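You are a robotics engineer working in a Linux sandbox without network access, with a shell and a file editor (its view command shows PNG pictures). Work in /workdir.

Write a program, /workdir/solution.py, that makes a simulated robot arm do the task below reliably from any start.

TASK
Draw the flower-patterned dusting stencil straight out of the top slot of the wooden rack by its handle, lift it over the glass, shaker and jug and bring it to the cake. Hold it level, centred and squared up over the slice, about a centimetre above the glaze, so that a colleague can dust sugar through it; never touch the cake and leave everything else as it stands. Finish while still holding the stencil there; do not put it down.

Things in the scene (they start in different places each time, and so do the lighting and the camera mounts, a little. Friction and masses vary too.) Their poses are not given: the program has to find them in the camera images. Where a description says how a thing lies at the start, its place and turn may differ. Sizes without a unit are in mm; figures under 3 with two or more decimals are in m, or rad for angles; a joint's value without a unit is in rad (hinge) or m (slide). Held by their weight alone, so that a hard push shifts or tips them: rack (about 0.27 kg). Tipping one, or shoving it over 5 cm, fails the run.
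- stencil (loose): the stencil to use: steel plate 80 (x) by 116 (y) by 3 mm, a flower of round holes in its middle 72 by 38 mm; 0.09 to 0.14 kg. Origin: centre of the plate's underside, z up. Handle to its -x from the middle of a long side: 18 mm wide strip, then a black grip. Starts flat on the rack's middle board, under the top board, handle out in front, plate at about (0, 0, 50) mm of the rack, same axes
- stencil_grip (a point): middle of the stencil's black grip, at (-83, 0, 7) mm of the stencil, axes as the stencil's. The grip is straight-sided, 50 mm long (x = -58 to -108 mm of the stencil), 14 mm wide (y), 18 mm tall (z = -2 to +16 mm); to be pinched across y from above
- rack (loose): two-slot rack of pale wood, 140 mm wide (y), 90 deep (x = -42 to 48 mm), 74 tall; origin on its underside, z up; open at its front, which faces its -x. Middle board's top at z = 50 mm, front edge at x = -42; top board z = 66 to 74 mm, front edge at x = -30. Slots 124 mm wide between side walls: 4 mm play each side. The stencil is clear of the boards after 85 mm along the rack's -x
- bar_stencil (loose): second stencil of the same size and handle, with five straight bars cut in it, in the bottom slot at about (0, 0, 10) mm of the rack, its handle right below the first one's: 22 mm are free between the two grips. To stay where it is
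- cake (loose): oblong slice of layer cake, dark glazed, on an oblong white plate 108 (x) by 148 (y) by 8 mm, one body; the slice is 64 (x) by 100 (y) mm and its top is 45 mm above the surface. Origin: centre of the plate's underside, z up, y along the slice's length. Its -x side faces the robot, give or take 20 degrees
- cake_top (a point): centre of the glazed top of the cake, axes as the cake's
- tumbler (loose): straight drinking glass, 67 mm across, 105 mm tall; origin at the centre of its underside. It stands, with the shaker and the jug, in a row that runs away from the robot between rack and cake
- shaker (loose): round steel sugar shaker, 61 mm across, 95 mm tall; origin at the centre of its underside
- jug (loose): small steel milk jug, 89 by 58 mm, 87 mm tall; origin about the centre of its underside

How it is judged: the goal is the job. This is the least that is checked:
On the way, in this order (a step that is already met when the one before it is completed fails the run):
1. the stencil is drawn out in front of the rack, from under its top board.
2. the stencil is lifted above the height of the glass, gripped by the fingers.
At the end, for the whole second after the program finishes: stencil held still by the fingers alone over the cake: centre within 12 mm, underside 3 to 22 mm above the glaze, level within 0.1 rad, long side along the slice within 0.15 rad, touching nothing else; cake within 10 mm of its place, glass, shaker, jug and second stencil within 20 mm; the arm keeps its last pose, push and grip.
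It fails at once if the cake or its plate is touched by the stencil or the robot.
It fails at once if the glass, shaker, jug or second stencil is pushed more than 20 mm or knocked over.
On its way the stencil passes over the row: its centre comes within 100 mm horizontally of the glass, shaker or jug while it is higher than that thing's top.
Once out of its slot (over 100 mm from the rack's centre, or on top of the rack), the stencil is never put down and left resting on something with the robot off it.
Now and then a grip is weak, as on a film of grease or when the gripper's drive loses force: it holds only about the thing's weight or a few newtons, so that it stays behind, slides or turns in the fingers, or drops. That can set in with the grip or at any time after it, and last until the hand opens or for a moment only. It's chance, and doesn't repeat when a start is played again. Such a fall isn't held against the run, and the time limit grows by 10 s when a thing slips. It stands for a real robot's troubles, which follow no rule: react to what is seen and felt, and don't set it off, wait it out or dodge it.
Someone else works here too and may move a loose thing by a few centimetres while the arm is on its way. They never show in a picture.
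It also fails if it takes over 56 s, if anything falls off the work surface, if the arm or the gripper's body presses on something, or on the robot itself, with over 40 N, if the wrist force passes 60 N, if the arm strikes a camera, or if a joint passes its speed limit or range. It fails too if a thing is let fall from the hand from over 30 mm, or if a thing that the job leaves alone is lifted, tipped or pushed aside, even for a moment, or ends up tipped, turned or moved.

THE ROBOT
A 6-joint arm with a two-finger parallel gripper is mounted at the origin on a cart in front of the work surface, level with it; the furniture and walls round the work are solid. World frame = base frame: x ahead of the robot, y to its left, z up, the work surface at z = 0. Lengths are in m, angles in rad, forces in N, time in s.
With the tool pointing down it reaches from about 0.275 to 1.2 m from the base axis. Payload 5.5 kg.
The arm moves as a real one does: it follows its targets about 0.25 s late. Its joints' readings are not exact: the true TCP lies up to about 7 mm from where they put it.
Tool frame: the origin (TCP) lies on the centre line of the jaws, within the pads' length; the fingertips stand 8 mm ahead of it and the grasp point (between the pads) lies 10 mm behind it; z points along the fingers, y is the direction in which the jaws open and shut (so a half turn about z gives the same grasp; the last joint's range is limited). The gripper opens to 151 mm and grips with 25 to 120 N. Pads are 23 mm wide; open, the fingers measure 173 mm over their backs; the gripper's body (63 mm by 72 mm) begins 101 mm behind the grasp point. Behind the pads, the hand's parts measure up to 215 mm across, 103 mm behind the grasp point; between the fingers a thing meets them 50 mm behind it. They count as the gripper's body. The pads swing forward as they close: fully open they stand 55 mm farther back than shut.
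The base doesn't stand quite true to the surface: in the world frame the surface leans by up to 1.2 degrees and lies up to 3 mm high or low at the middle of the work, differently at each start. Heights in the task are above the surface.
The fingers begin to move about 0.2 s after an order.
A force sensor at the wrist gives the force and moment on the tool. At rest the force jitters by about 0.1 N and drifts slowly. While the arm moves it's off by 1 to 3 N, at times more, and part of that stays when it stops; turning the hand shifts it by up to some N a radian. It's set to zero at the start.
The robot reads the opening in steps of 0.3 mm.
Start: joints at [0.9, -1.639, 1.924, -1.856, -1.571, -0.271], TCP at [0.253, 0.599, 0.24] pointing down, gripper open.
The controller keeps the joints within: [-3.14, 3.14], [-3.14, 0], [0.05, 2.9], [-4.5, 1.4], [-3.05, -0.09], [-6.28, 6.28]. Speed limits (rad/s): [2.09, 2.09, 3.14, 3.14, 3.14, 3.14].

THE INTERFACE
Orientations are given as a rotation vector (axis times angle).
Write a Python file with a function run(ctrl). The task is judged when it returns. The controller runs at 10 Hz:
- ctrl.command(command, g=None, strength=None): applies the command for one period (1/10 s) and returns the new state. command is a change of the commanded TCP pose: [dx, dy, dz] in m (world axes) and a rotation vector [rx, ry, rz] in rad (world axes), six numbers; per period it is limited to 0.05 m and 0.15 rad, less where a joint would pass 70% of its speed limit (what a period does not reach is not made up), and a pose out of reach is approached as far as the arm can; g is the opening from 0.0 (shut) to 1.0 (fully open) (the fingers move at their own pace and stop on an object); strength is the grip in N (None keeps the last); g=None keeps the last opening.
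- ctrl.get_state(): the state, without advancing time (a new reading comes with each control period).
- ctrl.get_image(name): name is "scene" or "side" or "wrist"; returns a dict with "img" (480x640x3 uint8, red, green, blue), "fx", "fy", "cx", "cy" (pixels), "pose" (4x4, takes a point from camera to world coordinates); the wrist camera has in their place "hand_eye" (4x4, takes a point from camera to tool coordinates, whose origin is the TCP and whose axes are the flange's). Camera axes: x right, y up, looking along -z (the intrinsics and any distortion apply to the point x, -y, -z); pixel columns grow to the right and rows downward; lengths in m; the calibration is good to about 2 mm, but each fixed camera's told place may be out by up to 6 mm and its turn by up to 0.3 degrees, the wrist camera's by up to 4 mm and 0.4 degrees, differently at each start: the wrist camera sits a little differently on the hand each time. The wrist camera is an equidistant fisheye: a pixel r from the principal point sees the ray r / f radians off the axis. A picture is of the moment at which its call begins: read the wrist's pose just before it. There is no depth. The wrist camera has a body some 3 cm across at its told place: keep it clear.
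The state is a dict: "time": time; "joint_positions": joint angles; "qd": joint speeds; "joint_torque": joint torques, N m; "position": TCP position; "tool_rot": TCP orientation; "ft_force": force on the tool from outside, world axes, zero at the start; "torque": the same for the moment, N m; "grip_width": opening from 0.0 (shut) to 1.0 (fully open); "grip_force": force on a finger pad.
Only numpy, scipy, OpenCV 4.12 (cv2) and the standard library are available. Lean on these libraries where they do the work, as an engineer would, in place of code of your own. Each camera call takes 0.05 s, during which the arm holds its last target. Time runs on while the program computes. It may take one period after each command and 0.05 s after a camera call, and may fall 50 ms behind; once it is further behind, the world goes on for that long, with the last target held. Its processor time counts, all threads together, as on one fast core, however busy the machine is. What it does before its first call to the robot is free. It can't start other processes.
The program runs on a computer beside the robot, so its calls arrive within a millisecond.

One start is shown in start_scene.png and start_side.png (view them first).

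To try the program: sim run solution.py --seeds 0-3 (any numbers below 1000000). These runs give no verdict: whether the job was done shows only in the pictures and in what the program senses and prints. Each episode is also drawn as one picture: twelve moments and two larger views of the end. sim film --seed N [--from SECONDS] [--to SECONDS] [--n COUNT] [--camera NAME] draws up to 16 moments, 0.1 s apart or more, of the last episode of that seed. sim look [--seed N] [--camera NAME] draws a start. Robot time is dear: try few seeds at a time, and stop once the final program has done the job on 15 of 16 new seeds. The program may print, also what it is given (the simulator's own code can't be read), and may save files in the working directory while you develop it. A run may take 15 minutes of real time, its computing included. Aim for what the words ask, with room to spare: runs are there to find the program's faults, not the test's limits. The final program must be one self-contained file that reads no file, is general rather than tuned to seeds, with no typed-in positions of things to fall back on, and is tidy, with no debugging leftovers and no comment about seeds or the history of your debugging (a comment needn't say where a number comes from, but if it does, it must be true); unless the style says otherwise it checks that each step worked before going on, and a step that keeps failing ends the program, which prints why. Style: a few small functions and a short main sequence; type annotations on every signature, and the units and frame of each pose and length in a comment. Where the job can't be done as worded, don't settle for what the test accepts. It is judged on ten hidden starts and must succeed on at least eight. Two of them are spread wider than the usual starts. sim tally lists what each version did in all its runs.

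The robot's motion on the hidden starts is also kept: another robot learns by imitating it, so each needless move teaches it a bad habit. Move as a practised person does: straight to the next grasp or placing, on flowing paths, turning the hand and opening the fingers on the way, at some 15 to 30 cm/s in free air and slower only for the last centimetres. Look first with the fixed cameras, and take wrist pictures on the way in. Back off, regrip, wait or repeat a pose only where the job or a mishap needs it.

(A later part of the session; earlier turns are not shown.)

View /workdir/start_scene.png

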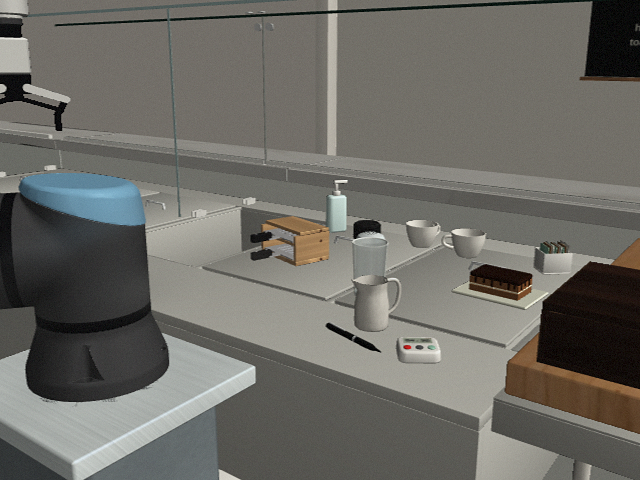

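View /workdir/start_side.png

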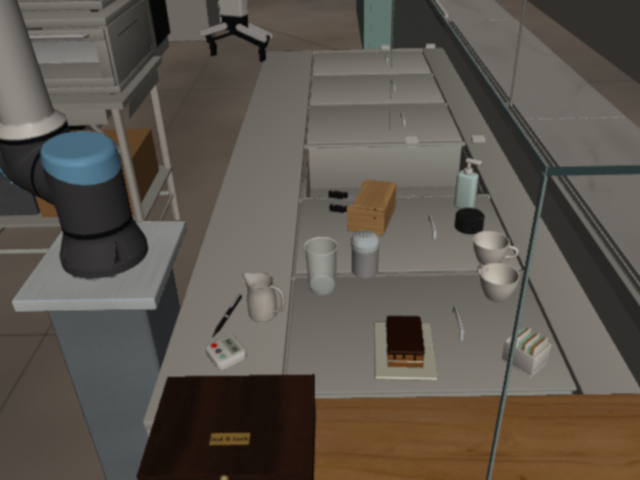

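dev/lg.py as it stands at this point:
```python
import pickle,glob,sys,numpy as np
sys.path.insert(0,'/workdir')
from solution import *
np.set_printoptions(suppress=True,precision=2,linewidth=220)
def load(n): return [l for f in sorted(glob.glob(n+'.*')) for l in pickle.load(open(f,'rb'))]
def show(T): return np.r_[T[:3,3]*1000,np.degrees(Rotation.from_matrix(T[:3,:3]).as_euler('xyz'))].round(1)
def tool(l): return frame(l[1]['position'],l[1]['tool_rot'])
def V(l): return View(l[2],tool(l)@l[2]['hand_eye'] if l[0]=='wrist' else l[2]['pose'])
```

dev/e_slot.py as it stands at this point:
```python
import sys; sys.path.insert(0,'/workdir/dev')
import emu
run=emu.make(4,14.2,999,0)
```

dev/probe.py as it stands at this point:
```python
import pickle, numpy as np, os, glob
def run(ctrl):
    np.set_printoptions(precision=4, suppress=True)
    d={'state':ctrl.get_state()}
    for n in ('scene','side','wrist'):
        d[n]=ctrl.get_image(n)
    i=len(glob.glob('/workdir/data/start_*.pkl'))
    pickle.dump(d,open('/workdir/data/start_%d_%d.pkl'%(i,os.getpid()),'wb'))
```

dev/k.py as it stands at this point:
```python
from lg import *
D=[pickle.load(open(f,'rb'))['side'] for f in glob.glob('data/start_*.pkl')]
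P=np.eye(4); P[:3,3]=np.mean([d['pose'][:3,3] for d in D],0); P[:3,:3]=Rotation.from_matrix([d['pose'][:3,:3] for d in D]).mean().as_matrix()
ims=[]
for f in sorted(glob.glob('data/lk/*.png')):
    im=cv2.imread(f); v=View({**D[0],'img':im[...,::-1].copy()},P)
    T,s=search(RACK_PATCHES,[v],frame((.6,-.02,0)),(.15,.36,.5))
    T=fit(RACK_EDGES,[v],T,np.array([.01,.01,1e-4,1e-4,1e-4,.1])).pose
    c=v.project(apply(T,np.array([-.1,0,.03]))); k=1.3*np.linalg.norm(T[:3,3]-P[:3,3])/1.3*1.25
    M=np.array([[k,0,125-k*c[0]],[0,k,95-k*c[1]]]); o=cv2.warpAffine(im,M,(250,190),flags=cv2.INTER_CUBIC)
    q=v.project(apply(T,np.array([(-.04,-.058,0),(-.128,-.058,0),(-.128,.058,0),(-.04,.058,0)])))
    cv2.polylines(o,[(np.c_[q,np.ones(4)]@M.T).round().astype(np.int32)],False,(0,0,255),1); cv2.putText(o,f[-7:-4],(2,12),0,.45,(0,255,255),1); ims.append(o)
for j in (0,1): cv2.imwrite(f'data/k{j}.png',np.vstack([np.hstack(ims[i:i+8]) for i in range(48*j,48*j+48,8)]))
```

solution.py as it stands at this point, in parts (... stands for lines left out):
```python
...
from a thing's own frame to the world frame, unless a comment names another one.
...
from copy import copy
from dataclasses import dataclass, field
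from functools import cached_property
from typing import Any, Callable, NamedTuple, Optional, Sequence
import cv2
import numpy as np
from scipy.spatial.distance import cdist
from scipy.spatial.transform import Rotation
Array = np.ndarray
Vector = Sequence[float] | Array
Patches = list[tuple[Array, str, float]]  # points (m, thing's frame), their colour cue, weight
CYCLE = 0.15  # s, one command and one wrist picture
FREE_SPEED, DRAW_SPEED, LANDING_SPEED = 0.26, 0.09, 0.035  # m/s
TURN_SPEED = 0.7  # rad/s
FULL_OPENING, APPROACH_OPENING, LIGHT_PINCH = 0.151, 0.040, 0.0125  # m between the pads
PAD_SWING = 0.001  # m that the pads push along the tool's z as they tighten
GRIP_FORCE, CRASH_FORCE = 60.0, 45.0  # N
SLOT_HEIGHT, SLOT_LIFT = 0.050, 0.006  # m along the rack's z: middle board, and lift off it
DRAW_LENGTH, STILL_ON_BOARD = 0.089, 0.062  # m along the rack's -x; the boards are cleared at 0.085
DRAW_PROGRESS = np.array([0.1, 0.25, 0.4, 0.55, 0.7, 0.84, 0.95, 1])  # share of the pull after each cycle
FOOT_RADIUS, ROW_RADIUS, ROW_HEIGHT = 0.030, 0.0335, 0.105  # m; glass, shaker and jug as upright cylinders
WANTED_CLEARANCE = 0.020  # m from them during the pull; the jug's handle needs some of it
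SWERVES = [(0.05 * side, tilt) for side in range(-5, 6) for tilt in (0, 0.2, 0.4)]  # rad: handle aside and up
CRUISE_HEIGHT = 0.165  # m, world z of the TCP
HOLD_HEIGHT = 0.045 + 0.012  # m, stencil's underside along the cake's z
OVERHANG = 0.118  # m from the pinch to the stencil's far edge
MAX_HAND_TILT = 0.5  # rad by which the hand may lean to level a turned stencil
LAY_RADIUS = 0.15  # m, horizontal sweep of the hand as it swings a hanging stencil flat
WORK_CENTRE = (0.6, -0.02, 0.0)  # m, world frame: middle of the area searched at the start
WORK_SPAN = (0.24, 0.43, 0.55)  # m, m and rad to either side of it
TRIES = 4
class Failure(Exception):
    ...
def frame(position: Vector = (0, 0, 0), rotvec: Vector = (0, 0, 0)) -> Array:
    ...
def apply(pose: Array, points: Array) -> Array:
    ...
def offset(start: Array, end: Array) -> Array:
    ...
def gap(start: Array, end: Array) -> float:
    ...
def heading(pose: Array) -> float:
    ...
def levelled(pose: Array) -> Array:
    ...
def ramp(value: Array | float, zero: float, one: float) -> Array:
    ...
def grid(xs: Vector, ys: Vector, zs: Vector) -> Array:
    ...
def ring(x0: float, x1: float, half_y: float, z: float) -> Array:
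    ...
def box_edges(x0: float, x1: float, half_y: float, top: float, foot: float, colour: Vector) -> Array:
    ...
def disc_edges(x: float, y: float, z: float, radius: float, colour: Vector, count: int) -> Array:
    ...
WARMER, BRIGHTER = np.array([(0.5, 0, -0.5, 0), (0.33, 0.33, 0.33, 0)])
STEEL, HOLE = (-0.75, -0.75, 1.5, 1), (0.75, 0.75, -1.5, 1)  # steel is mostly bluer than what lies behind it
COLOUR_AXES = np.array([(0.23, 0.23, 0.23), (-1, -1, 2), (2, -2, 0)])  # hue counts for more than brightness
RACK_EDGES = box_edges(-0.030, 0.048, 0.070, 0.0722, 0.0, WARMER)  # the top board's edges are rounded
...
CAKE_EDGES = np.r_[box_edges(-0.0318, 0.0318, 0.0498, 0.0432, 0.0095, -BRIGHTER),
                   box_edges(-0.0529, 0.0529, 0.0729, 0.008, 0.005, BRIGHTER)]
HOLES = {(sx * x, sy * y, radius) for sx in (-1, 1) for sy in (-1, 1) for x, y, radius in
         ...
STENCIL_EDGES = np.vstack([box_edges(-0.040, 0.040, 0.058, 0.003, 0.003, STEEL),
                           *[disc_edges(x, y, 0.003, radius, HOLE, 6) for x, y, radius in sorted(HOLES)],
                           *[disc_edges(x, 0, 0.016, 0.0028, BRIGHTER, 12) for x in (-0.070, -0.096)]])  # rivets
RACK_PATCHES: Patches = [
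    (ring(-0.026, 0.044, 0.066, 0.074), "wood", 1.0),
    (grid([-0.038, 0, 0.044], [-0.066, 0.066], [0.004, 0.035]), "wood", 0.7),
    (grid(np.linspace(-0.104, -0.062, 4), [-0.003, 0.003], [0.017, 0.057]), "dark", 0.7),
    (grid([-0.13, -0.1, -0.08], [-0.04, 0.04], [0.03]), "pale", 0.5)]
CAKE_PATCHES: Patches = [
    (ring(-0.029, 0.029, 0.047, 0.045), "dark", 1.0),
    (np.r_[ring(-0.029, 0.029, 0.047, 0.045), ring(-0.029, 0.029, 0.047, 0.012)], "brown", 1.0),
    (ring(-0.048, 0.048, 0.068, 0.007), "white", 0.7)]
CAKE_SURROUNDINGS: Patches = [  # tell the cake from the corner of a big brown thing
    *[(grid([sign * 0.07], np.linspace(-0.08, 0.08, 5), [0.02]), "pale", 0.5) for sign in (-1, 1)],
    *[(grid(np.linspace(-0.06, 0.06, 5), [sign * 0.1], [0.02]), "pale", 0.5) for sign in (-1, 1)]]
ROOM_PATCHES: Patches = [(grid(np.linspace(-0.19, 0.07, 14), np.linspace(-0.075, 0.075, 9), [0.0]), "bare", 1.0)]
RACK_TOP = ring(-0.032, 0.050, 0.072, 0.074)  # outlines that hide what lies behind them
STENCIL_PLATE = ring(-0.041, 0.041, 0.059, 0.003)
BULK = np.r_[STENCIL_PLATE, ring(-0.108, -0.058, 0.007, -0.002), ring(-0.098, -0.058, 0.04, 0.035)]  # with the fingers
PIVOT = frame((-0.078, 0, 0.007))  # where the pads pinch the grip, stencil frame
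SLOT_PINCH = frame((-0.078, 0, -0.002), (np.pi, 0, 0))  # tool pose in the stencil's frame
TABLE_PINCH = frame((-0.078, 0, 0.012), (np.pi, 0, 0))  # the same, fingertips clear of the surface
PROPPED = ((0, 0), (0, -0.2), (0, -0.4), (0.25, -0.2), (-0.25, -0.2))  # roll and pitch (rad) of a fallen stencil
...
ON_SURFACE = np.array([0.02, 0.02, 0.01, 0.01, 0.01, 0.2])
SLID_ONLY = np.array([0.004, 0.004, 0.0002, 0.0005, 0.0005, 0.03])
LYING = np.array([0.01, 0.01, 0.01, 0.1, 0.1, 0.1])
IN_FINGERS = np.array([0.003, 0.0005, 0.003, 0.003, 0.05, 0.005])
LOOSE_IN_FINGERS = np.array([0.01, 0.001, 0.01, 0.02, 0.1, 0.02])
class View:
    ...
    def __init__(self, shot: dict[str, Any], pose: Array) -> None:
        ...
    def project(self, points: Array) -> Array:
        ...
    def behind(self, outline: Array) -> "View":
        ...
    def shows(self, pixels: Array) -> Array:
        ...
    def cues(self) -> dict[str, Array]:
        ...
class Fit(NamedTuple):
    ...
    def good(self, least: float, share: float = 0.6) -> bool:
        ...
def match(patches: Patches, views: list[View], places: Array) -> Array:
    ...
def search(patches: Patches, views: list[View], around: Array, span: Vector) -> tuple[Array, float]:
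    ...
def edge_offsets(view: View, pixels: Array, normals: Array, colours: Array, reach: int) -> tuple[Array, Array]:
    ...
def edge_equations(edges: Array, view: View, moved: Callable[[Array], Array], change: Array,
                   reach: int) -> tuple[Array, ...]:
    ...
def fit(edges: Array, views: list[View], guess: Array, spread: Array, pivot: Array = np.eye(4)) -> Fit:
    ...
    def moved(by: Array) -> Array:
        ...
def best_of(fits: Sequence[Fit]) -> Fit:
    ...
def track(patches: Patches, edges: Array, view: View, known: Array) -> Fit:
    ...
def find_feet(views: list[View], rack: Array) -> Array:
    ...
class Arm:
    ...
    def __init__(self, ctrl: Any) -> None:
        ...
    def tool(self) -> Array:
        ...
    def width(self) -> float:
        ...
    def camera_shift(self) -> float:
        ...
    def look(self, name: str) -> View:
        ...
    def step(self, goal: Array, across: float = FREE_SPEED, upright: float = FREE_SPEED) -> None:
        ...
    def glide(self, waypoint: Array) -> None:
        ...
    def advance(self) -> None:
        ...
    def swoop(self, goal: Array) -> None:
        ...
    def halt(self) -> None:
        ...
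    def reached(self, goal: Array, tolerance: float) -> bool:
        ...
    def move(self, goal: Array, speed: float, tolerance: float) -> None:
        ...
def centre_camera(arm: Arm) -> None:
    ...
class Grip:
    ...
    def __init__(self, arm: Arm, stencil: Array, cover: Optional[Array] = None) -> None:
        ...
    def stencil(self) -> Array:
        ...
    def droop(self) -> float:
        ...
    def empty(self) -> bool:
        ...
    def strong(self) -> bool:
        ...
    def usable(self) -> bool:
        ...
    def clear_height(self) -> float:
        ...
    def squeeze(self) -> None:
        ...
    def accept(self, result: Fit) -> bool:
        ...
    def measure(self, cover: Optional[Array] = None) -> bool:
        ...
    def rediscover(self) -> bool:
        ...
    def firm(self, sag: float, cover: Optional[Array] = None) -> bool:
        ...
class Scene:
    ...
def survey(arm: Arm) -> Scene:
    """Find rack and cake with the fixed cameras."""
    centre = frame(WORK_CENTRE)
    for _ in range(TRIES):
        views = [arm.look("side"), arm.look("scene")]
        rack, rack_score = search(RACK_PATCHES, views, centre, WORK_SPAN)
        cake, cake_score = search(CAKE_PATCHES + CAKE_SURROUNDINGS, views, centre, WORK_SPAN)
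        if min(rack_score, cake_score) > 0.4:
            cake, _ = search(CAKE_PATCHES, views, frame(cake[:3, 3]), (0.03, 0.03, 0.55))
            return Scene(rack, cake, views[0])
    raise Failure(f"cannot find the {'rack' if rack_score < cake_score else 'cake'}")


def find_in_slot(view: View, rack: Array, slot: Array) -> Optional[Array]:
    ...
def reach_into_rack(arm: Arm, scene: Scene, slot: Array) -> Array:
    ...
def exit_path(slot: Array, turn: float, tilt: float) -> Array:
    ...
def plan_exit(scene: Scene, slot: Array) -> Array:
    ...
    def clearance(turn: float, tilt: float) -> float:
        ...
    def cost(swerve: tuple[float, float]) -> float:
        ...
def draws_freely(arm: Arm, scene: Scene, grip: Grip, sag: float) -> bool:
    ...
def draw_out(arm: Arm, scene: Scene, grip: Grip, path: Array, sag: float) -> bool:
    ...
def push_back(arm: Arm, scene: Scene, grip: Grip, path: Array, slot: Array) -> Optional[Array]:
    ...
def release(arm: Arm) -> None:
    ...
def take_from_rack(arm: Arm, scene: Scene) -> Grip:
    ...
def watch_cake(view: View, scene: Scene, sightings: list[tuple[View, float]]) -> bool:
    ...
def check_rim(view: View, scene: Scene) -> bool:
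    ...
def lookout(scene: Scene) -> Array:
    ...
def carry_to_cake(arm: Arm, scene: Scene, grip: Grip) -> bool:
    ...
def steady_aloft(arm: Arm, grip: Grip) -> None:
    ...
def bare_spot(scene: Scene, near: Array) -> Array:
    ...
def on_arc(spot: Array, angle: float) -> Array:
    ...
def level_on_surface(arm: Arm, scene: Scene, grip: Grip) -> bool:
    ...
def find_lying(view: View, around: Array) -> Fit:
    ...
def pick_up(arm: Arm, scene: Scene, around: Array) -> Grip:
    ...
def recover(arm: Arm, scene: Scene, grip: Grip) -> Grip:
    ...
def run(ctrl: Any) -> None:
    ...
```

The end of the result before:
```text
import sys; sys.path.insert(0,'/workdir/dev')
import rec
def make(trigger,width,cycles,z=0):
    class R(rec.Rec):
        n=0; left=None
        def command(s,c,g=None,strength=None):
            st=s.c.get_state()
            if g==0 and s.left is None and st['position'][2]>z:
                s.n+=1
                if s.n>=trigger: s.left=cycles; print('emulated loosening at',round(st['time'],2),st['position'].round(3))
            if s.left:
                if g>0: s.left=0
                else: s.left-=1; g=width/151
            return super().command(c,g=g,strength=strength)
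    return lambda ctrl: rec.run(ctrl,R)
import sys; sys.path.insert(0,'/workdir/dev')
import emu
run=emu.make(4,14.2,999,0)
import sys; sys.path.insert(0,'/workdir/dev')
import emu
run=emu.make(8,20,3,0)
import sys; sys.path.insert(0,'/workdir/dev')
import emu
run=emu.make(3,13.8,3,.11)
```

```bash
cd /workdir && sed 's/make(4,14.2,999,0)/make(8,14.2,999,0)/' dev/e_slot.py > dev/e_late.py && sim run dev/e_late.py --seeds 3,269 > data/o.txt 2>&1; grep -v drawn data/o.txt; python3 dev/sum.py data/o.txt
```

View /workdir/data/z1.png

```text
seed 3: ran (16.93 s, 0.13 s of it while the program computed)
  peaks (forces smoothed over 0.04 s; joint_speed as a share of its limit): {'wrist_N': 2.74, 'joint_speed': 0.31}
  printed:
    /workdir/data/r25280_5263
    emulated loosening at 6.68 [ 0.553 -0.294  0.058]
    The stencil slips in the rack; gripping it again.
    Holding the stencil over the cake.
    end t 15.08
seed 269: ran (16.32 s, 0.12 s of it while the program computed)
  peaks (forces smoothed over 0.04 s; joint_speed as a share of its limit): {'wrist_N': 3.81, 'joint_speed': 0.33}
  printed:
    /workdir/data/r25280_5264
    Something stands close in front of the rack; easing the stencil past it.
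    emulated loosening at 6.22 [ 0.484 -0.205  0.056]
    The stencil slips in the rack; gripping it again.
    Something stands close in front of the rack; easing the stencil past it.
    Holding the stencil over the cake.
    end t 14.47
2 run
r25280_5263 wrist rim: [-1.   0.2 10.9  0.3 -0.9 -0. ] 0.27/0.30 | scene gap 8.9 (0.71 0.86) | rack moved 0.1 (0.48) minF 0.0
r25280_5264 wrist rim: [-0.1  0.5  9.8  0.3 -0.3  0.2] 0.43/0.46 | scene gap 7.6 (0.47 0.82) | rack moved 0.9 (0.41) minF 0.0
```

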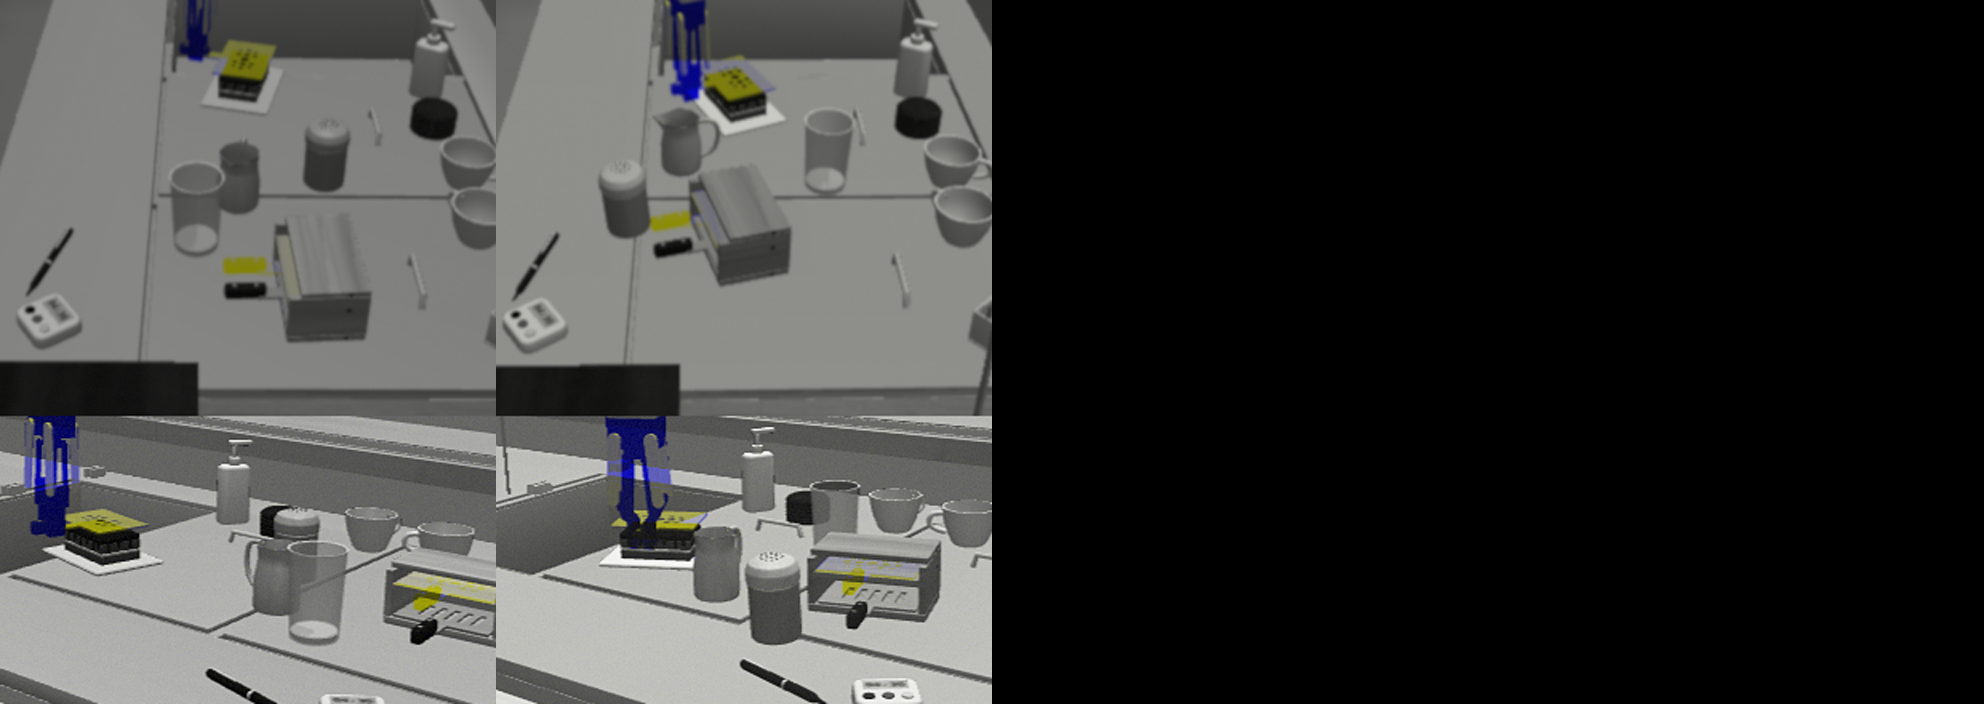

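```bash
cd /workdir && cat > dev/k2.py <<'E'
from lg import *
D=[pickle.load(open(f,'rb'))['side'] for f in glob.glob('data/start_*.pkl')]
P=np.eye(4); P[:3,3]=np.mean([d['pose'][:3,3] for d in D],0); P[:3,:3]=Rotation.from_matrix([d['pose'][:3,:3] for d in D]).mean().as_matrix()
ims=[]
for f in sorted(glob.glob('data/lk/*.png')):
    im=cv2.imread(f); v=View({**D[0],'img':im[...,::-1].copy()},P)
    T,s=search(CAKE_PATCHES+CAKE_SURROUNDINGS,[v],frame((.6,-.02,0)),(.18,.38,.5))
    T=fit(CAKE_EDGES,[v],T,np.array([.01,.01,1e-4,1e-4,1e-4,.1])).pose
    c=v.project(apply(T,np.array([-.06,0,.03]))); k=np.linalg.norm(T[:3,3]-P[:3,3])*1.25
    M=np.array([[k,0,125-k*c[0]],[0,k,95-k*c[1]]]); o=cv2.warpAffine(im,M,(250,190),flags=cv2.INTER_CUBIC)
    q=v.project(apply(T,np.array([(-.058,-.04,0),(-.098,-.04,0),(-.108,0,0),(-.098,.04,0),(-.058,.04,0)])))
    cv2.polylines(o,[(np.c_[q,np.ones(5)]@M.T).round().astype(np.int32)],False,(0,0,255),1); cv2.putText(o,f[-7:-4],(2,12),0,.45,(0,255,255),1); ims.append(o)
for j in (0,1): cv2.imwrite(f'data/c{j}.png',np.vstack([np.hstack(ims[i:i+8]) for i in range(48*j,48*j+48,8)]))
E
python3 dev/k2.py
```

View /workdir/data/c0.png

View /workdir/data/c1.png

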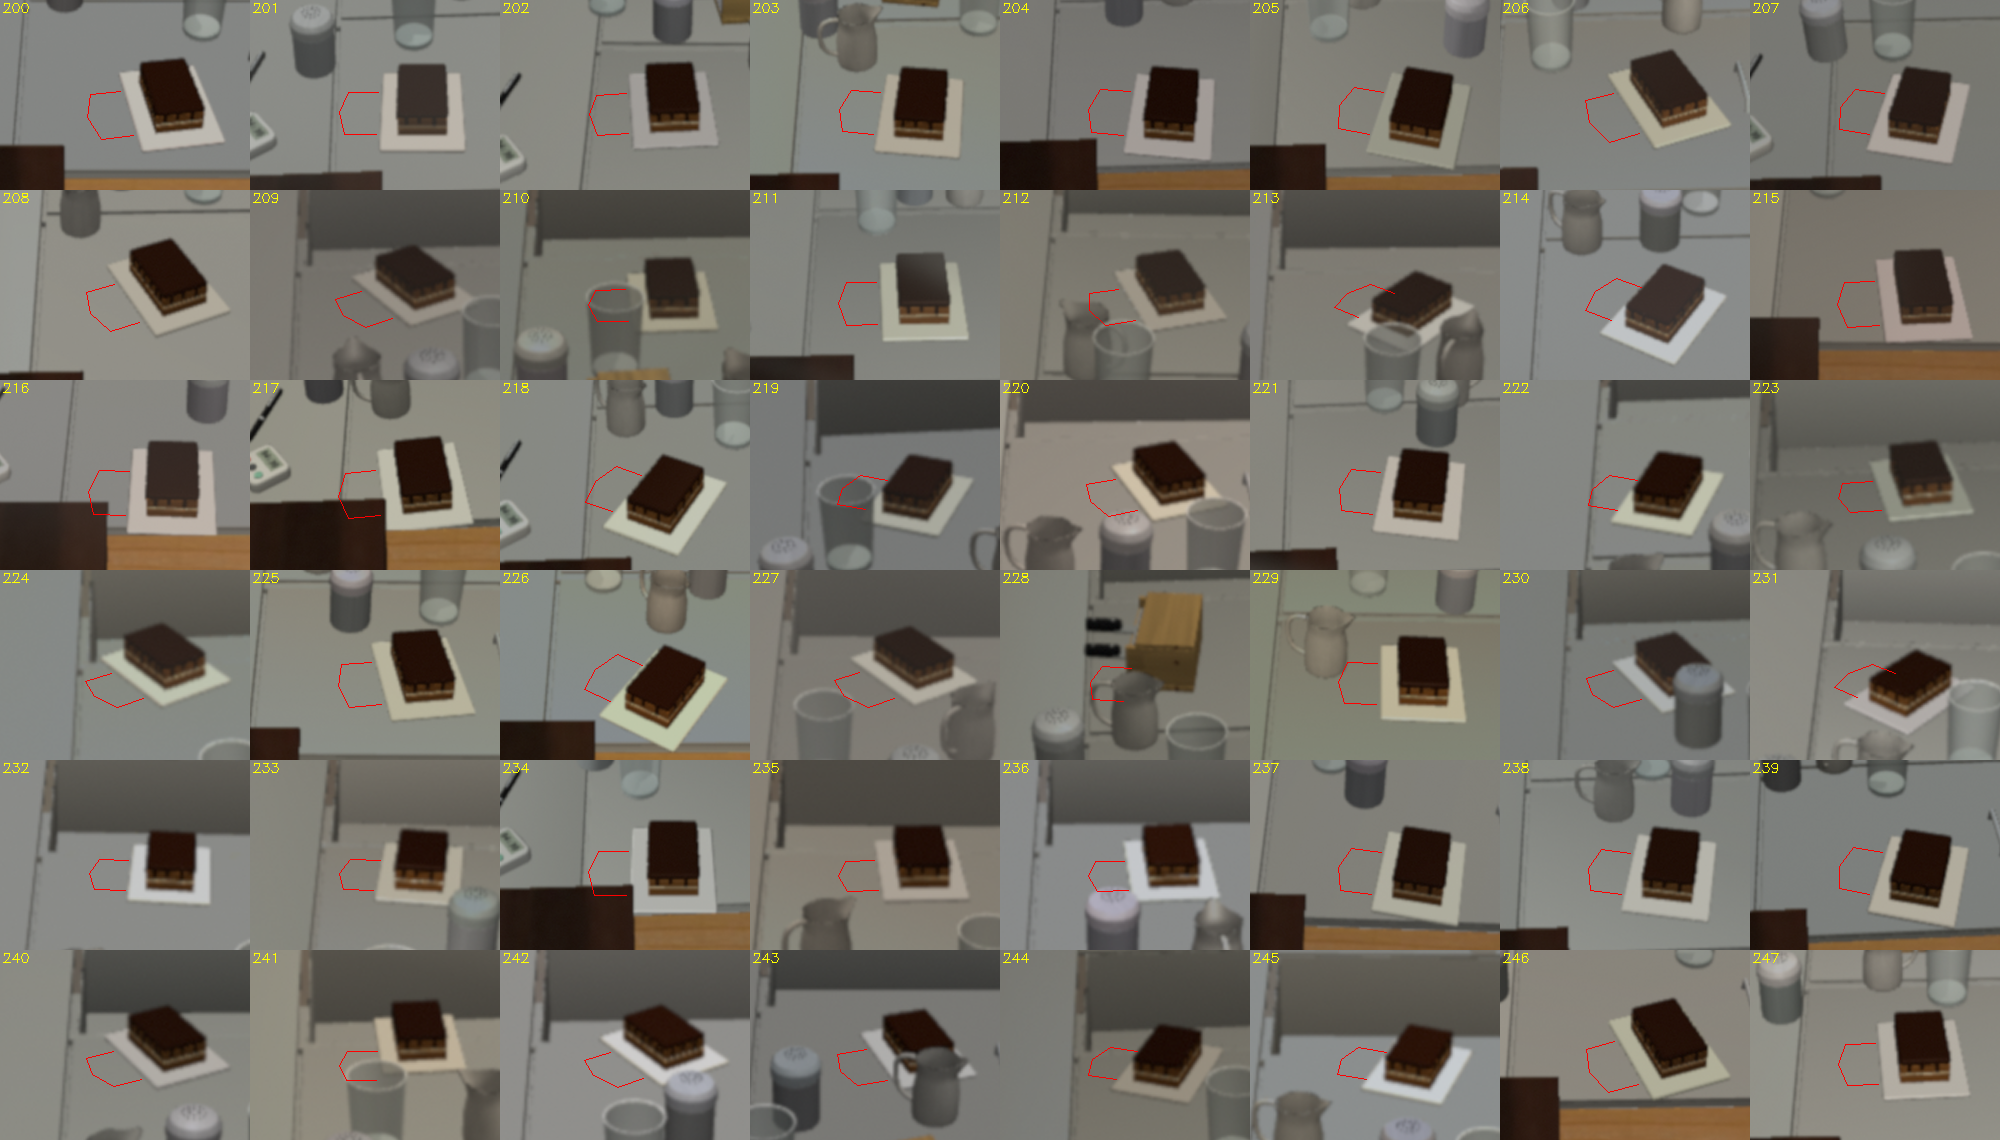

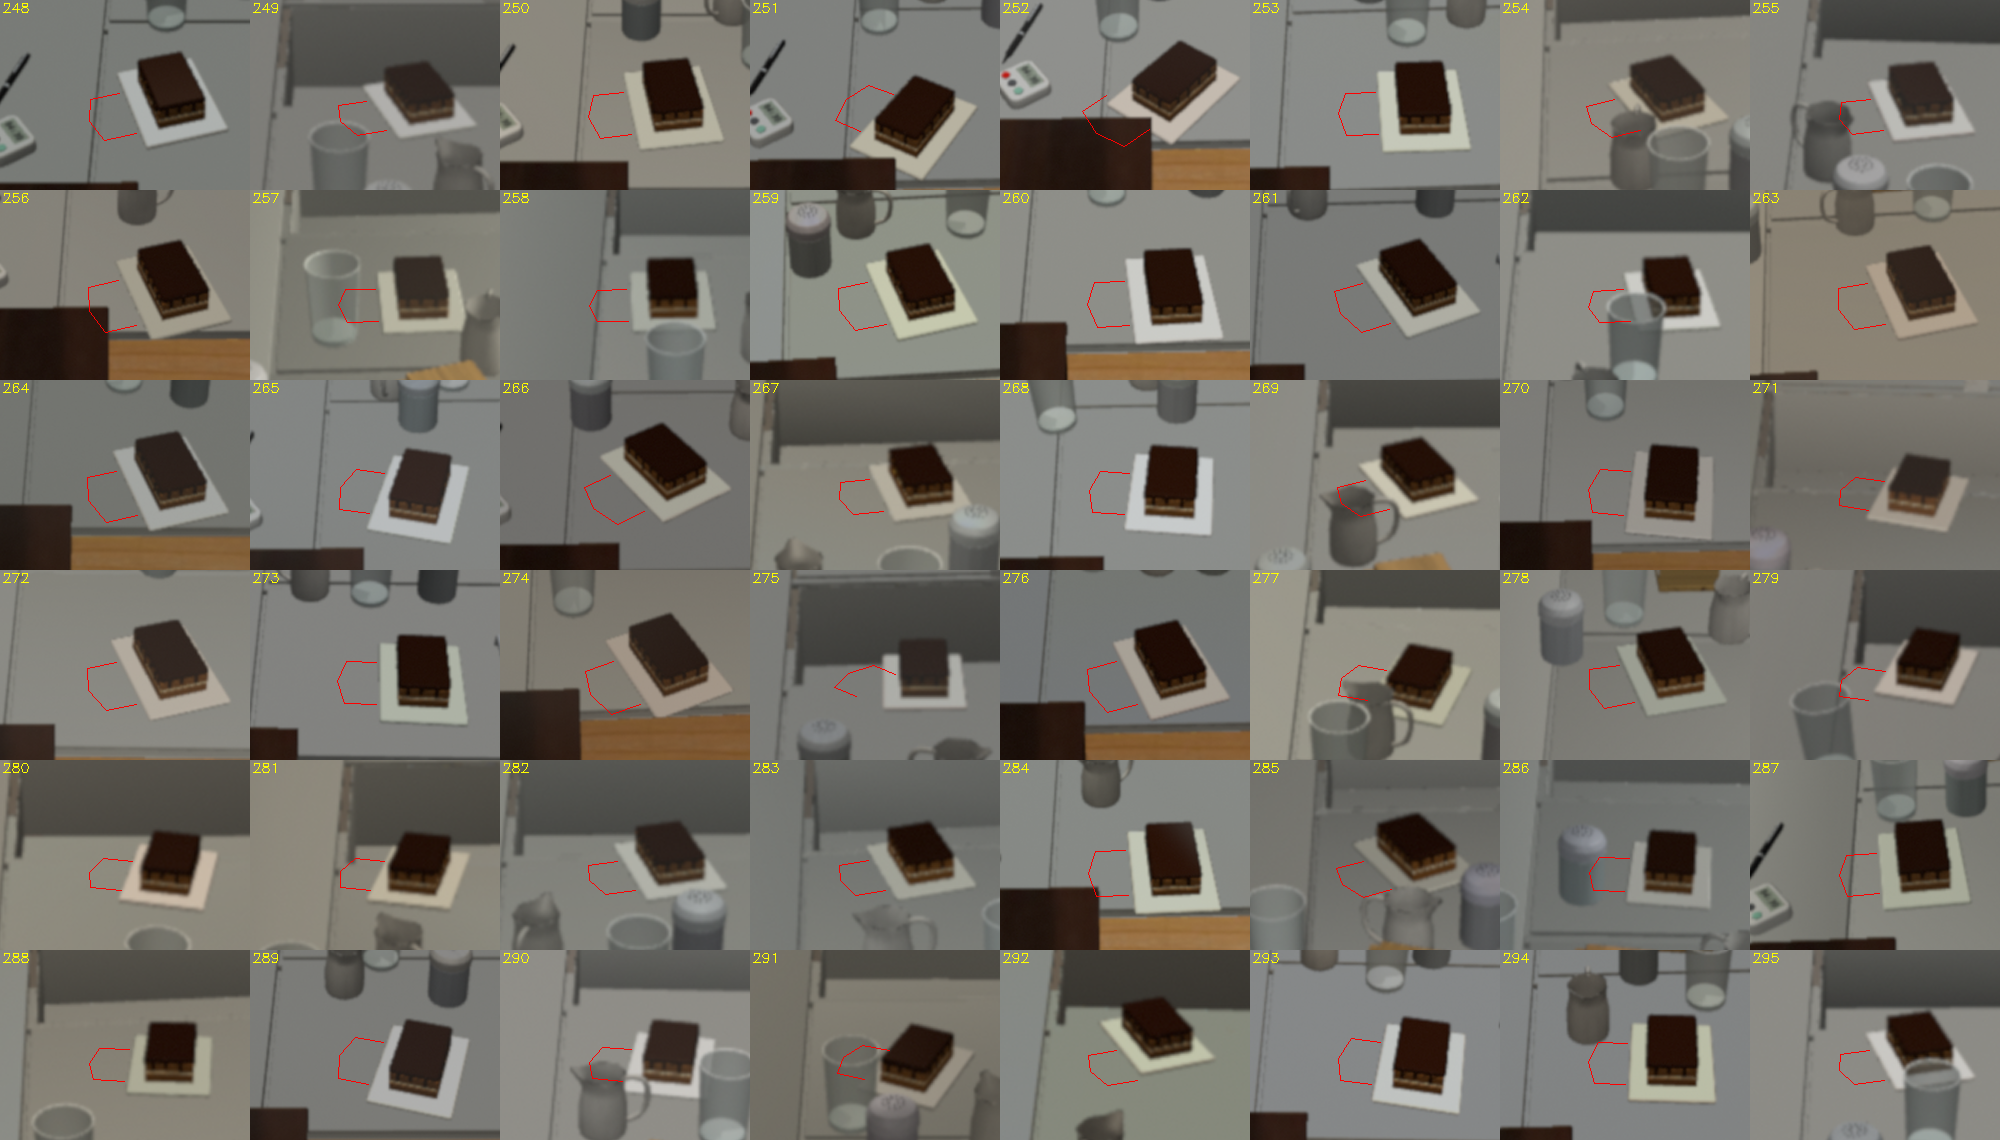

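```bash
cd /workdir && cat > dev/k3.py <<'E'
from lg import *
D=[pickle.load(open(f,'rb'))['side'] for f in glob.glob('data/start_*.pkl')]
P=np.eye(4); P[:3,3]=np.mean([d['pose'][:3,3] for d in D],0); P[:3,:3]=Rotation.from_matrix([d['pose'][:3,:3] for d in D]).mean().as_matrix()
R=[]
for f in sorted(glob.glob('data/lk/*.png')):
    im=cv2.imread(f); v=View({**D[0],'img':im[...,::-1].copy()},P); row=[int(f[-7:-4])]
    for pa,p2,ed in ((CAKE_PATCHES+CAKE_SURROUNDINGS,CAKE_PATCHES,CAKE_EDGES),(RACK_PATCHES,RACK_PATCHES,RACK_EDGES)):
        T,s=search(pa,[v],frame((.6,-.02,0)),(.18,.42,.5))
        F=best_of([fit(ed,[v],search(p2,[v],frame(T[:3,3],(0,0,a)),(.03,.03,.18))[0],np.array([.01,.01,1e-4,1e-4,1e-4,.1])) for a in (-1,-.5,0,.5,1)])
        T=F.pose; row+=[T[0,3]*1e3,T[1,3]*1e3,np.degrees(heading(T)),np.degrees(np.arctan2(T[1,3],T[0,3])),F.matched]
    R.append(row)
R=np.array(R); np.save('data/poses.npy',R)
print(R[np.argsort(R[:,3])][[*range(9),*range(-9,0)]].round(1))
print(R[np.argsort(R[:,8])][[*range(5),*range(-5,0)]].round(1))
print(np.percentile(R,[0,3,97,100],axis=0).round(1)); print(np.corrcoef(R[:,3],R[:,4])[0,1],np.corrcoef(R[:,8],R[:,9])[0,1])
E
python3 dev/k3.py; sim look --seed 228 --camera scene; sim look --seed 228 --camera side
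```

```text
[[ 228.   530.5    5.   -78.7    0.5    0.2  525.2   54.9   -4.9    6.     0.6]
 [ 231.   578.6  116.9  -40.4   11.4    0.8  607.9 -254.6   -5.5  -22.7    0.9]
 [ 252.   531.2 -358.8  -39.5  -34.     0.5  549.7   84.4    3.3    8.7    0.8]
 [ 213.   610.5   95.3  -39.5    8.9    0.6  623.5 -272.2   -2.5  -23.6    0.6]
 [ 226.   593.2 -363.4  -33.1  -31.5    0.8  633.6  126.7   12.5   11.3    1. ]
 [ 214.   585.9 -241.6  -31.6  -22.4    0.8  492.9  204.2   16.3   22.5    0.8]
 [ 251.   515.6 -360.   -30.5  -34.9    0.5  608.8  161.6   -4.3   14.9    1. ]
 [ 218.   536.8 -317.4  -28.4  -30.6    0.5  580.3  154.8    6.1   14.9    1. ]
 [ 291.   558.9   93.3  -24.7    9.5    0.7  596.9 -282.8  -18.6  -25.3    0.7]
 [ 274.   603.3 -364.7   24.   -31.2    0.8  539.3  196.4   16.    20.     1. ]
 [ 240.   571.9  227.2   26.5   21.7    0.8  631.3 -352.6   -3.5  -29.2    1. ]
 [ 230.   564.5  122.    26.9   12.2    0.6  556.8 -294.2   21.6  -27.8    0.8]
 [ 285.   545.8  170.5   27.4   17.3    0.6  510.7 -193.1  -16.2  -20.7    0.9]
 [ 227.   609.7  179.9   30.9   16.4    0.5  624.2 -341.3   -5.5  -28.7    0.5]
 [ 209.   583.6  195.8   31.1   18.6    0.8  556.1 -239.8  -18.3  -23.3    1. ]
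 [ 242.   596.6  246.9   31.6   22.5    0.7  624.7 -273.3  -10.2  -23.6    0.6]
 [ 224.   520.3  261.9   32.9   26.7    0.8  607.  -296.3  -14.   -26.     1. ]
 [ 266.   549.8 -272.4   33.3  -26.4    0.8  621.9   73.2   -7.3    6.7    0.8]]
[[ 215.   622.9 -351.6    2.4  -29.4    0.9  541.9 -494.6  -35.2  -42.4    0. ]
 [ 249.   647.9  228.8   16.    19.5    0.8  660.6 -246.4  -20.4  -20.5    0.7]
 [ 267.   657.2  142.8   11.1   12.3    0.6  550.1 -331.8  -19.5  -31.1    0.9]
 [ 277.   577.6   95.3  -19.8    9.4    0.5  616.9 -310.4  -19.3  -26.7    0.5]
 [ 283.   586.5  185.1   15.7   17.5    0.7  577.9 -307.8  -18.6  -28.     0.9]
 [ 288.   609.6  103.9   -6.7    9.7    0.8  592.8 -367.5   16.9  -31.8    0.8]
 [ 284.   598.  -375.4    5.   -32.1    0.6  635.9  140.5   17.    12.5    0.8]
 [ 257.   622.6   88.7    1.2    8.1    0.9  637.5 -225.5   17.5  -19.5    1. ]
 [ 219.   571.2  120.7  -21.8   11.9    0.8  553.6 -241.7   21.5  -23.6    1. ]
 [ 230.   564.5  122.    26.9   12.2    0.6  556.8 -294.2   21.6  -27.8    0.8]]
[[ 200.   511.1 -383.   -78.7  -34.9    0.2  492.9 -494.6  -35.2  -42.4    0. ]
 [ 202.8  520.  -363.6  -39.5  -33.9    0.5  516.3 -366.8  -19.3  -32.1    0.5]
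 [ 292.2  662.7  260.4   31.2   23.4    0.9  662.   249.3   17.1   22.7    1. ]
 [ 295.   674.6  296.2   33.3   26.7    0.9  674.7  268.8   21.6   27.2    1. ]]
0.11080702647747782 0.17619295374850952
picture: /workdir/pics/look_125.png
picture: /workdir/pics/look_126.png
```

```bash
cd /workdir && mkdir -p data/ls && time (for s in $(seq 200 295); do p=$(sim look --seed $s --camera scene | sed 's/.*: //'); mv $p data/ls/$s.png; done); ls data/lk | head -3
sed -i 's/frame(cake\[:3, 3\]), (0.03, 0.03, 0.55))/frame(cake[:3, 3]), (0.03, 0.03, 0.75))/' solution.py
cat > dev/k4.py <<'E'
from lg import *
A=[pickle.load(open(f,'rb')) for f in glob.glob('data/start_*.pkl')]
R=np.load('data/poses.npy')
class Fake:
    def __init__(s,n): s.n=n
    def look(s,name):
        D=[a[name] for a in A]; P=np.eye(4); P[:3,3]=np.mean([d['pose'][:3,3] for d in D],0); P[:3,:3]=Rotation.from_matrix([d['pose'][:3,:3] for d in D]).mean().as_matrix()
        f=glob.glob('data/%s/*%d.png'%({'side':'lk','scene':'ls'}[name],s.n))[0]
        return View({**D[0],'img':cv2.imread(f)[...,::-1].copy()},P)
E=[]
for r in R:
    try: sc=survey(Fake(int(r[0])))
    except Failure as e: print(r[0],e); continue
    e=np.r_[sc.cake[:2,3]*1e3-r[1:3],np.degrees(heading(sc.cake))-r[3],sc.rack[:2,3]*1e3-r[6:8],np.degrees(heading(sc.rack))-r[8]]; E.append(e)
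    if np.abs(e/[25,25,12,25,25,12]).max()>1: print(r[0],e.round(),show(sc.cake),show(sc.rack),r[[5,10]])
print(np.percentile(np.abs(E),[50,90],axis=0))
E
python3 dev/k4.py; python3 - <<'E'
import pickle,glob,numpy as np
A=[pickle.load(open(f,'rb')) for f in glob.glob('/workdir/data/start_*.pkl')]
for n in('side','scene'): print(np.std([a[n]['pose'][:3,3] for a in A],0),np.std([a[n]['pose'][:3,2] for a in A],0))
E
```

```text
200.png
201.png
202.png
200.0 [ -4.  36.   6.   2.  66. -10.] [ 633.3 -308.3    0.     0.     0.    17.2] [595.  235.    0.    0.    0.  -18.3] [0.52 0.51]
204.0 [ 1. 10.  1. 14. 52. -9.] [ 611.7 -338.3    0.     0.     0.    -8. ] [646.7 305.    0.    0.    0.  -19.5] [0.84 0.75]
206.0 [ -7.  13.   2.  18.  28. -13.] [ 663.3 -285.     0.     0.     0.    17.2] [661.7  66.7   0.    0.    0.  -20.6] [0.58 0.85]
211.0 [ 4. 19. -3. 28. 81.  6.] [ 585.  -295.     0.     0.     0.    -2.3] [638.3 131.7   0.    0.    0.   11.5] [0.81 0.8 ]
212.0 [ -4.  -8. -24.  -3.  -1.   6.] [596.7  91.7   0.    0.    0.   -9.2] [ 586.7 -283.3    0.     0.     0.    16. ] [0.8  0.95]
213.0 [-12. -12.   4. -25.  -6.  -4.] [598.3  83.3   0.    0.    0.  -35.5] [ 598.3 -278.3    0.     0.     0.    -6.9] [0.61 0.6 ]
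215.0 [  0. -12.   1.  55. 718.  51.] [ 623.3 -363.3    0.     0.     0.     3.4] [596.7 223.3   0.    0.    0.   16. ] [0.91 0.04]
220.0 [ -6.  37. -25.   4.  37.   1.] [668.3 131.7   0.    0.    0.   -6.9] [ 626.7 -278.3    0.     0.     0.    17.2] [0.56 0.81]
221.0 [  2.  10.   1. -16.  38.  17.] [ 620.  -298.3    0.     0.     0.    -9.2] [601.7  78.3   0.    0.    0.   25.2] [0.8 0.8]
222.0 [ -7. -44.   6.  -7. -27.   6.] [515.   28.3   0.    0.    0.  -12.6] [ 631.7 -358.3    0.     0.     0.    20.6] [0.8  0.88]
224.0 [  6. -47. -39.  -2.  -9.   2.] [526.7 215.    0.    0.    0.   -5.7] [ 605.  -305.     0.     0.     0.   -11.5] [0.82 0.99]
227.0 [ 20.   8. -81.   2.  11.   5.] [630.  188.3   0.    0.    0.  -50.4] [ 626.7 -330.     0.     0.     0.     0. ] [0.52 0.5 ]
228.0 [ 106. -372.   81.   16.   40.  -16.] [ 636.7 -366.7    0.     0.     0.     2.3] [541.7  95.    0.    0.    0.  -20.6] [0.15 0.61]
229.0 [  2.  27.  -0. -28. -14. -26.] [ 628.3 -241.7    0.     0.     0.    -3.4] [610.  121.7   0.    0.    0.  -34.4] [0.72 0.51]
230.0 [-48. -30. -78. -17.   3.   4.] [516.7  91.7   0.    0.    0.  -51.6] [ 540.  -291.7    0.     0.     0.    25.2] [0.65 0.82]
232.0 [ -6.  -1.  -4. -10.  27.  12.] [601.7 161.7   0.    0.    0.  -10.3] [ 556.7 -286.7    0.     0.     0.     2.3] [0.88 0.5 ]
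234.0 [  1.  -4.   1.  11. -44. -22.] [ 543.3 -360.     0.     0.     0.     0. ] [528.3 221.7   0.    0.    0.  -27.5] [0.83 0.94]
235.0 [ -2. -52.  -6.  -0.   0.  -2.] [620.  190.    0.    0.    0.   -3.4] [ 621.7 -325.     0.     0.     0.   -16. ] [0.82 0.91]
236.0 [-28. -59. -45.   3. -12.  -4.] [603.3 196.7   0.    0.    0.  -41.3] [ 568.3 -200.     0.     0.     0.     4.6] [0.73 0.83]
237.0 [ -7. -28.  -2.  -8. -20.  -9.] [ 638.3 -373.3    0.     0.     0.   -14.9] [571.7 216.7   0.    0.    0.    0. ] [0.88 1.  ]
238.0 [ -6. -31.   0.  29.  -5.   5.] [ 631.7 -320.     0.     0.     0.   -11.5] [670.  105.    0.    0.    0.    9.2] [0.92 0.87]
239.0 [  4.  17.   1.  -1.  21. -28.] [ 651.7 -328.3    0.     0.     0.   -14.9] [566.7  78.3   0.    0.    0.  -29.8] [0.8  0.82]
241.0 [  0. -55.  -3. -16. -44.   3.] [600.  241.7   0.    0.    0.    0. ] [ 611.7 -228.3    0.     0.     0.     1.1] [0.89 0.97]
242.0 [-12. -52. -53. -15. -18.  10.] [585.  195.    0.    0.    0.  -21.8] [ 610.  -291.7    0.     0.     0.     0. ] [0.75 0.65]
243.0 [ 1.  5. 20.  2.  0.  2.] [650.  125.    0.    0.    0.   36.7] [ 615.  -231.7    0.     0.     0.    18.3] [0.52 0.82]
244.0 [ -1. -31.   7.   1.  -8.  -1.] [535.  166.7   0.    0.    0.  -12.6] [ 598.3 -365.     0.     0.     0.     6.9] [0.78 0.83]
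245.0 [ -3. -18.   3.  -8. -34.   1.] [636.7 225.    0.    0.    0.  -18.3] [ 523.3 -246.7    0.     0.     0.   -13.8] [0.83 0.93]
247.0 [ -0. -21.  -1.   4. -33.  14.] [ 593.3 -256.7    0.     0.     0.     1.1] [605.   63.3   0.    0.    0.   16. ] [0.92 0.92]
249.0 [-16.  -4.  19.   4.  48.   2.] [631.7 225.    0.    0.    0.   35.5] [ 665.  -198.3    0.     0.     0.   -18.3] [0.82 0.69]
250.0 [ -2.   3.  -2. -15.  38.  22.] [ 556.7 -290.     0.     0.     0.     5.7] [546.7  68.3   0.    0.    0.   10.3] [0.78 0.5 ]
251.0 [-1. 10. 13. -0.  3. -3.] [ 515.  -350.     0.     0.     0.   -17.2] [608.3 165.    0.    0.    0.   -6.9] [0.53 1.  ]
252.0 [-28.   2.  95.  -8.  57.   1.] [ 503.3 -356.7    0.     0.     0.    55. ] [541.7 141.7   0.    0.    0.    4.6] [0.46 0.82]
253.0 cannot find the rack
254.0 [-20. -43. -77.  -2.  -6.  -0.] [556.7  40.    0.    0.    0.  -52.7] [ 585.  -326.7    0.     0.     0.   -10.3] [0.67 0.9 ]
255.0 [-32. -25. -59. -26. -32.   3.] [578.3 120.    0.    0.    0.  -48.1] [ 531.7 -403.3    0.     0.     0.     2.3] [0.86 0.58]
256.0 [-0.  6.  0. -8. 15. 13.] [ 570.  -376.7    0.     0.     0.    16. ] [560.  195.    0.    0.    0.   11.5] [0.45 0.82]
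257.0 [  1. -25.  -0.  -7. -20.  -3.] [623.3  63.3   0.    0.    0.    1.1] [ 630.  -245.     0.     0.     0.    14.9] [0.9 1. ]
258.0 [  2.  10.  -0.  13.  20. -15.] [553.3 141.7   0.    0.    0.    1.1] [ 641.7 -260.     0.     0.     0.   -28.6] [0.86 0.67]
263.0 cannot find the rack
264.0 [-6. 13. -4. 25. 50. -4.] [ 623.3 -345.     0.     0.     0.    12.6] [555.  233.3   0.    0.    0.  -20.6] [0.58 0.61]
267.0 [ -1.   7. -13.   8.  37.   2.] [656.7 150.    0.    0.    0.   -2.3] [ 558.3 -295.     0.     0.     0.   -17.2] [0.61 0.92]
268.0 [  0.   4.   0. -10.   3.  13.] [ 583.3 -263.3    0.     0.     0.    -5.7] [653.3 208.3   0.    0.    0.   17.2] [0.92 1.  ]
269.0 [ -1. -34. -15.   1. -16.   0.] [551.7 135.    0.    0.    0.    8. ] [ 545. -190.    0.    0.    0.   16.] [0.73 0.94]
273.0 [-29. -10.  52. -26.  -5.   4.] [ 633.3 -311.7    0.     0.     0.    47. ] [615.  150.    0.    0.    0.   17.2] [0.86 0.99]
274.0 [  0.  -9.  -5.   1. -41.  15.] [ 603.3 -373.3    0.     0.     0.    19.5] [540.  155.    0.    0.    0.   30.9] [0.79 1.  ]
277.0 [  2.   5.   6.  13.  15. -15.] [580.  100.    0.    0.    0.  -13.8] [ 630.  -295.     0.     0.     0.   -34.4] [0.52 0.55]
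279.0 [-30. -32. -33. -15.  21.  19.] [530.  228.3   0.    0.    0.  -49.3] [ 563.3 -275.     0.     0.     0.     2.3] [0.78 0.72]
280.0 [-14. -59.  -3.  -2. -33.   3.] [623.3 191.7   0.    0.    0.  -16. ] [ 575.  -343.3    0.     0.     0.    13.8] [0.91 1.  ]
281.0 [-33. -39. -42. -20.  -5.   3.] [526.7 200.    0.    0.    0.  -55. ] [ 490.  -371.7    0.     0.     0.     1.1] [0.91 0.82]
282.0 [  1. -52. -18.  -6. -49.  -0.] [665.  211.7   0.    0.    0.   -4.6] [ 541.7 -290.     0.     0.     0.     6.9] [0.81 1.  ]
284.0 [ 0.  5. -3. -6. 28. 17.] [ 598.3 -370.     0.     0.     0.     2.3] [630.  168.3   0.    0.    0.   34.4] [0.62 0.81]
285.0 [ 27. -56.   4.  14. -15.  20.] [573.3 115.    0.    0.    0.   30.9] [ 525.  -208.3    0.     0.     0.     3.4] [0.65 0.91]
289.0 [  3.  16.   3.   4.  22. -20.] [ 626.7 -328.3    0.     0.     0.   -13.8] [665.   46.7   0.    0.    0.  -32.1] [0.81 0.47]
291.0 [ -1. -20.  11. -12. -22.  14.] [558.3  73.3   0.    0.    0.  -13.8] [ 585.  -305.     0.     0.     0.    -4.6] [0.66 0.71]
292.0 [ -6.  22. -20.   9.  35.   3.] [601.7 230.    0.    0.    0.    0. ] [ 611.7 -278.3    0.     0.     0.    13.8] [0.71 0.8 ]
293.0 cannot find the rack
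294.0 [  0. -32.   4.  58.  -5.  12.] [ 608.3 -293.3    0.     0.     0.     0. ] [708.3  65.    0.    0.    0.    5.7] [0.92 0.92]
295.0 [-21. -31. -69.  -2.   2.   3.] [568.3 133.3   0.    0.    0.  -55. ] [ 561.7 -316.7    0.     0.     0.    19.5] [0.72 0.8 ]
[[ 2.43 10.96  3.5   4.38 14.25  4.41]
 [20.72 43.87 44.02 21.39 43.48 16.83]]
[0.01337565 0.01579409 0.01692221] [0.00877343 0.01045173 0.01636237]
[0.01393942 0.01004702 0.01937545] [0.00754168 0.00691862 0.01868019]

real	3m38.367s
user	0m3.130s
sys	0m0.915s
```

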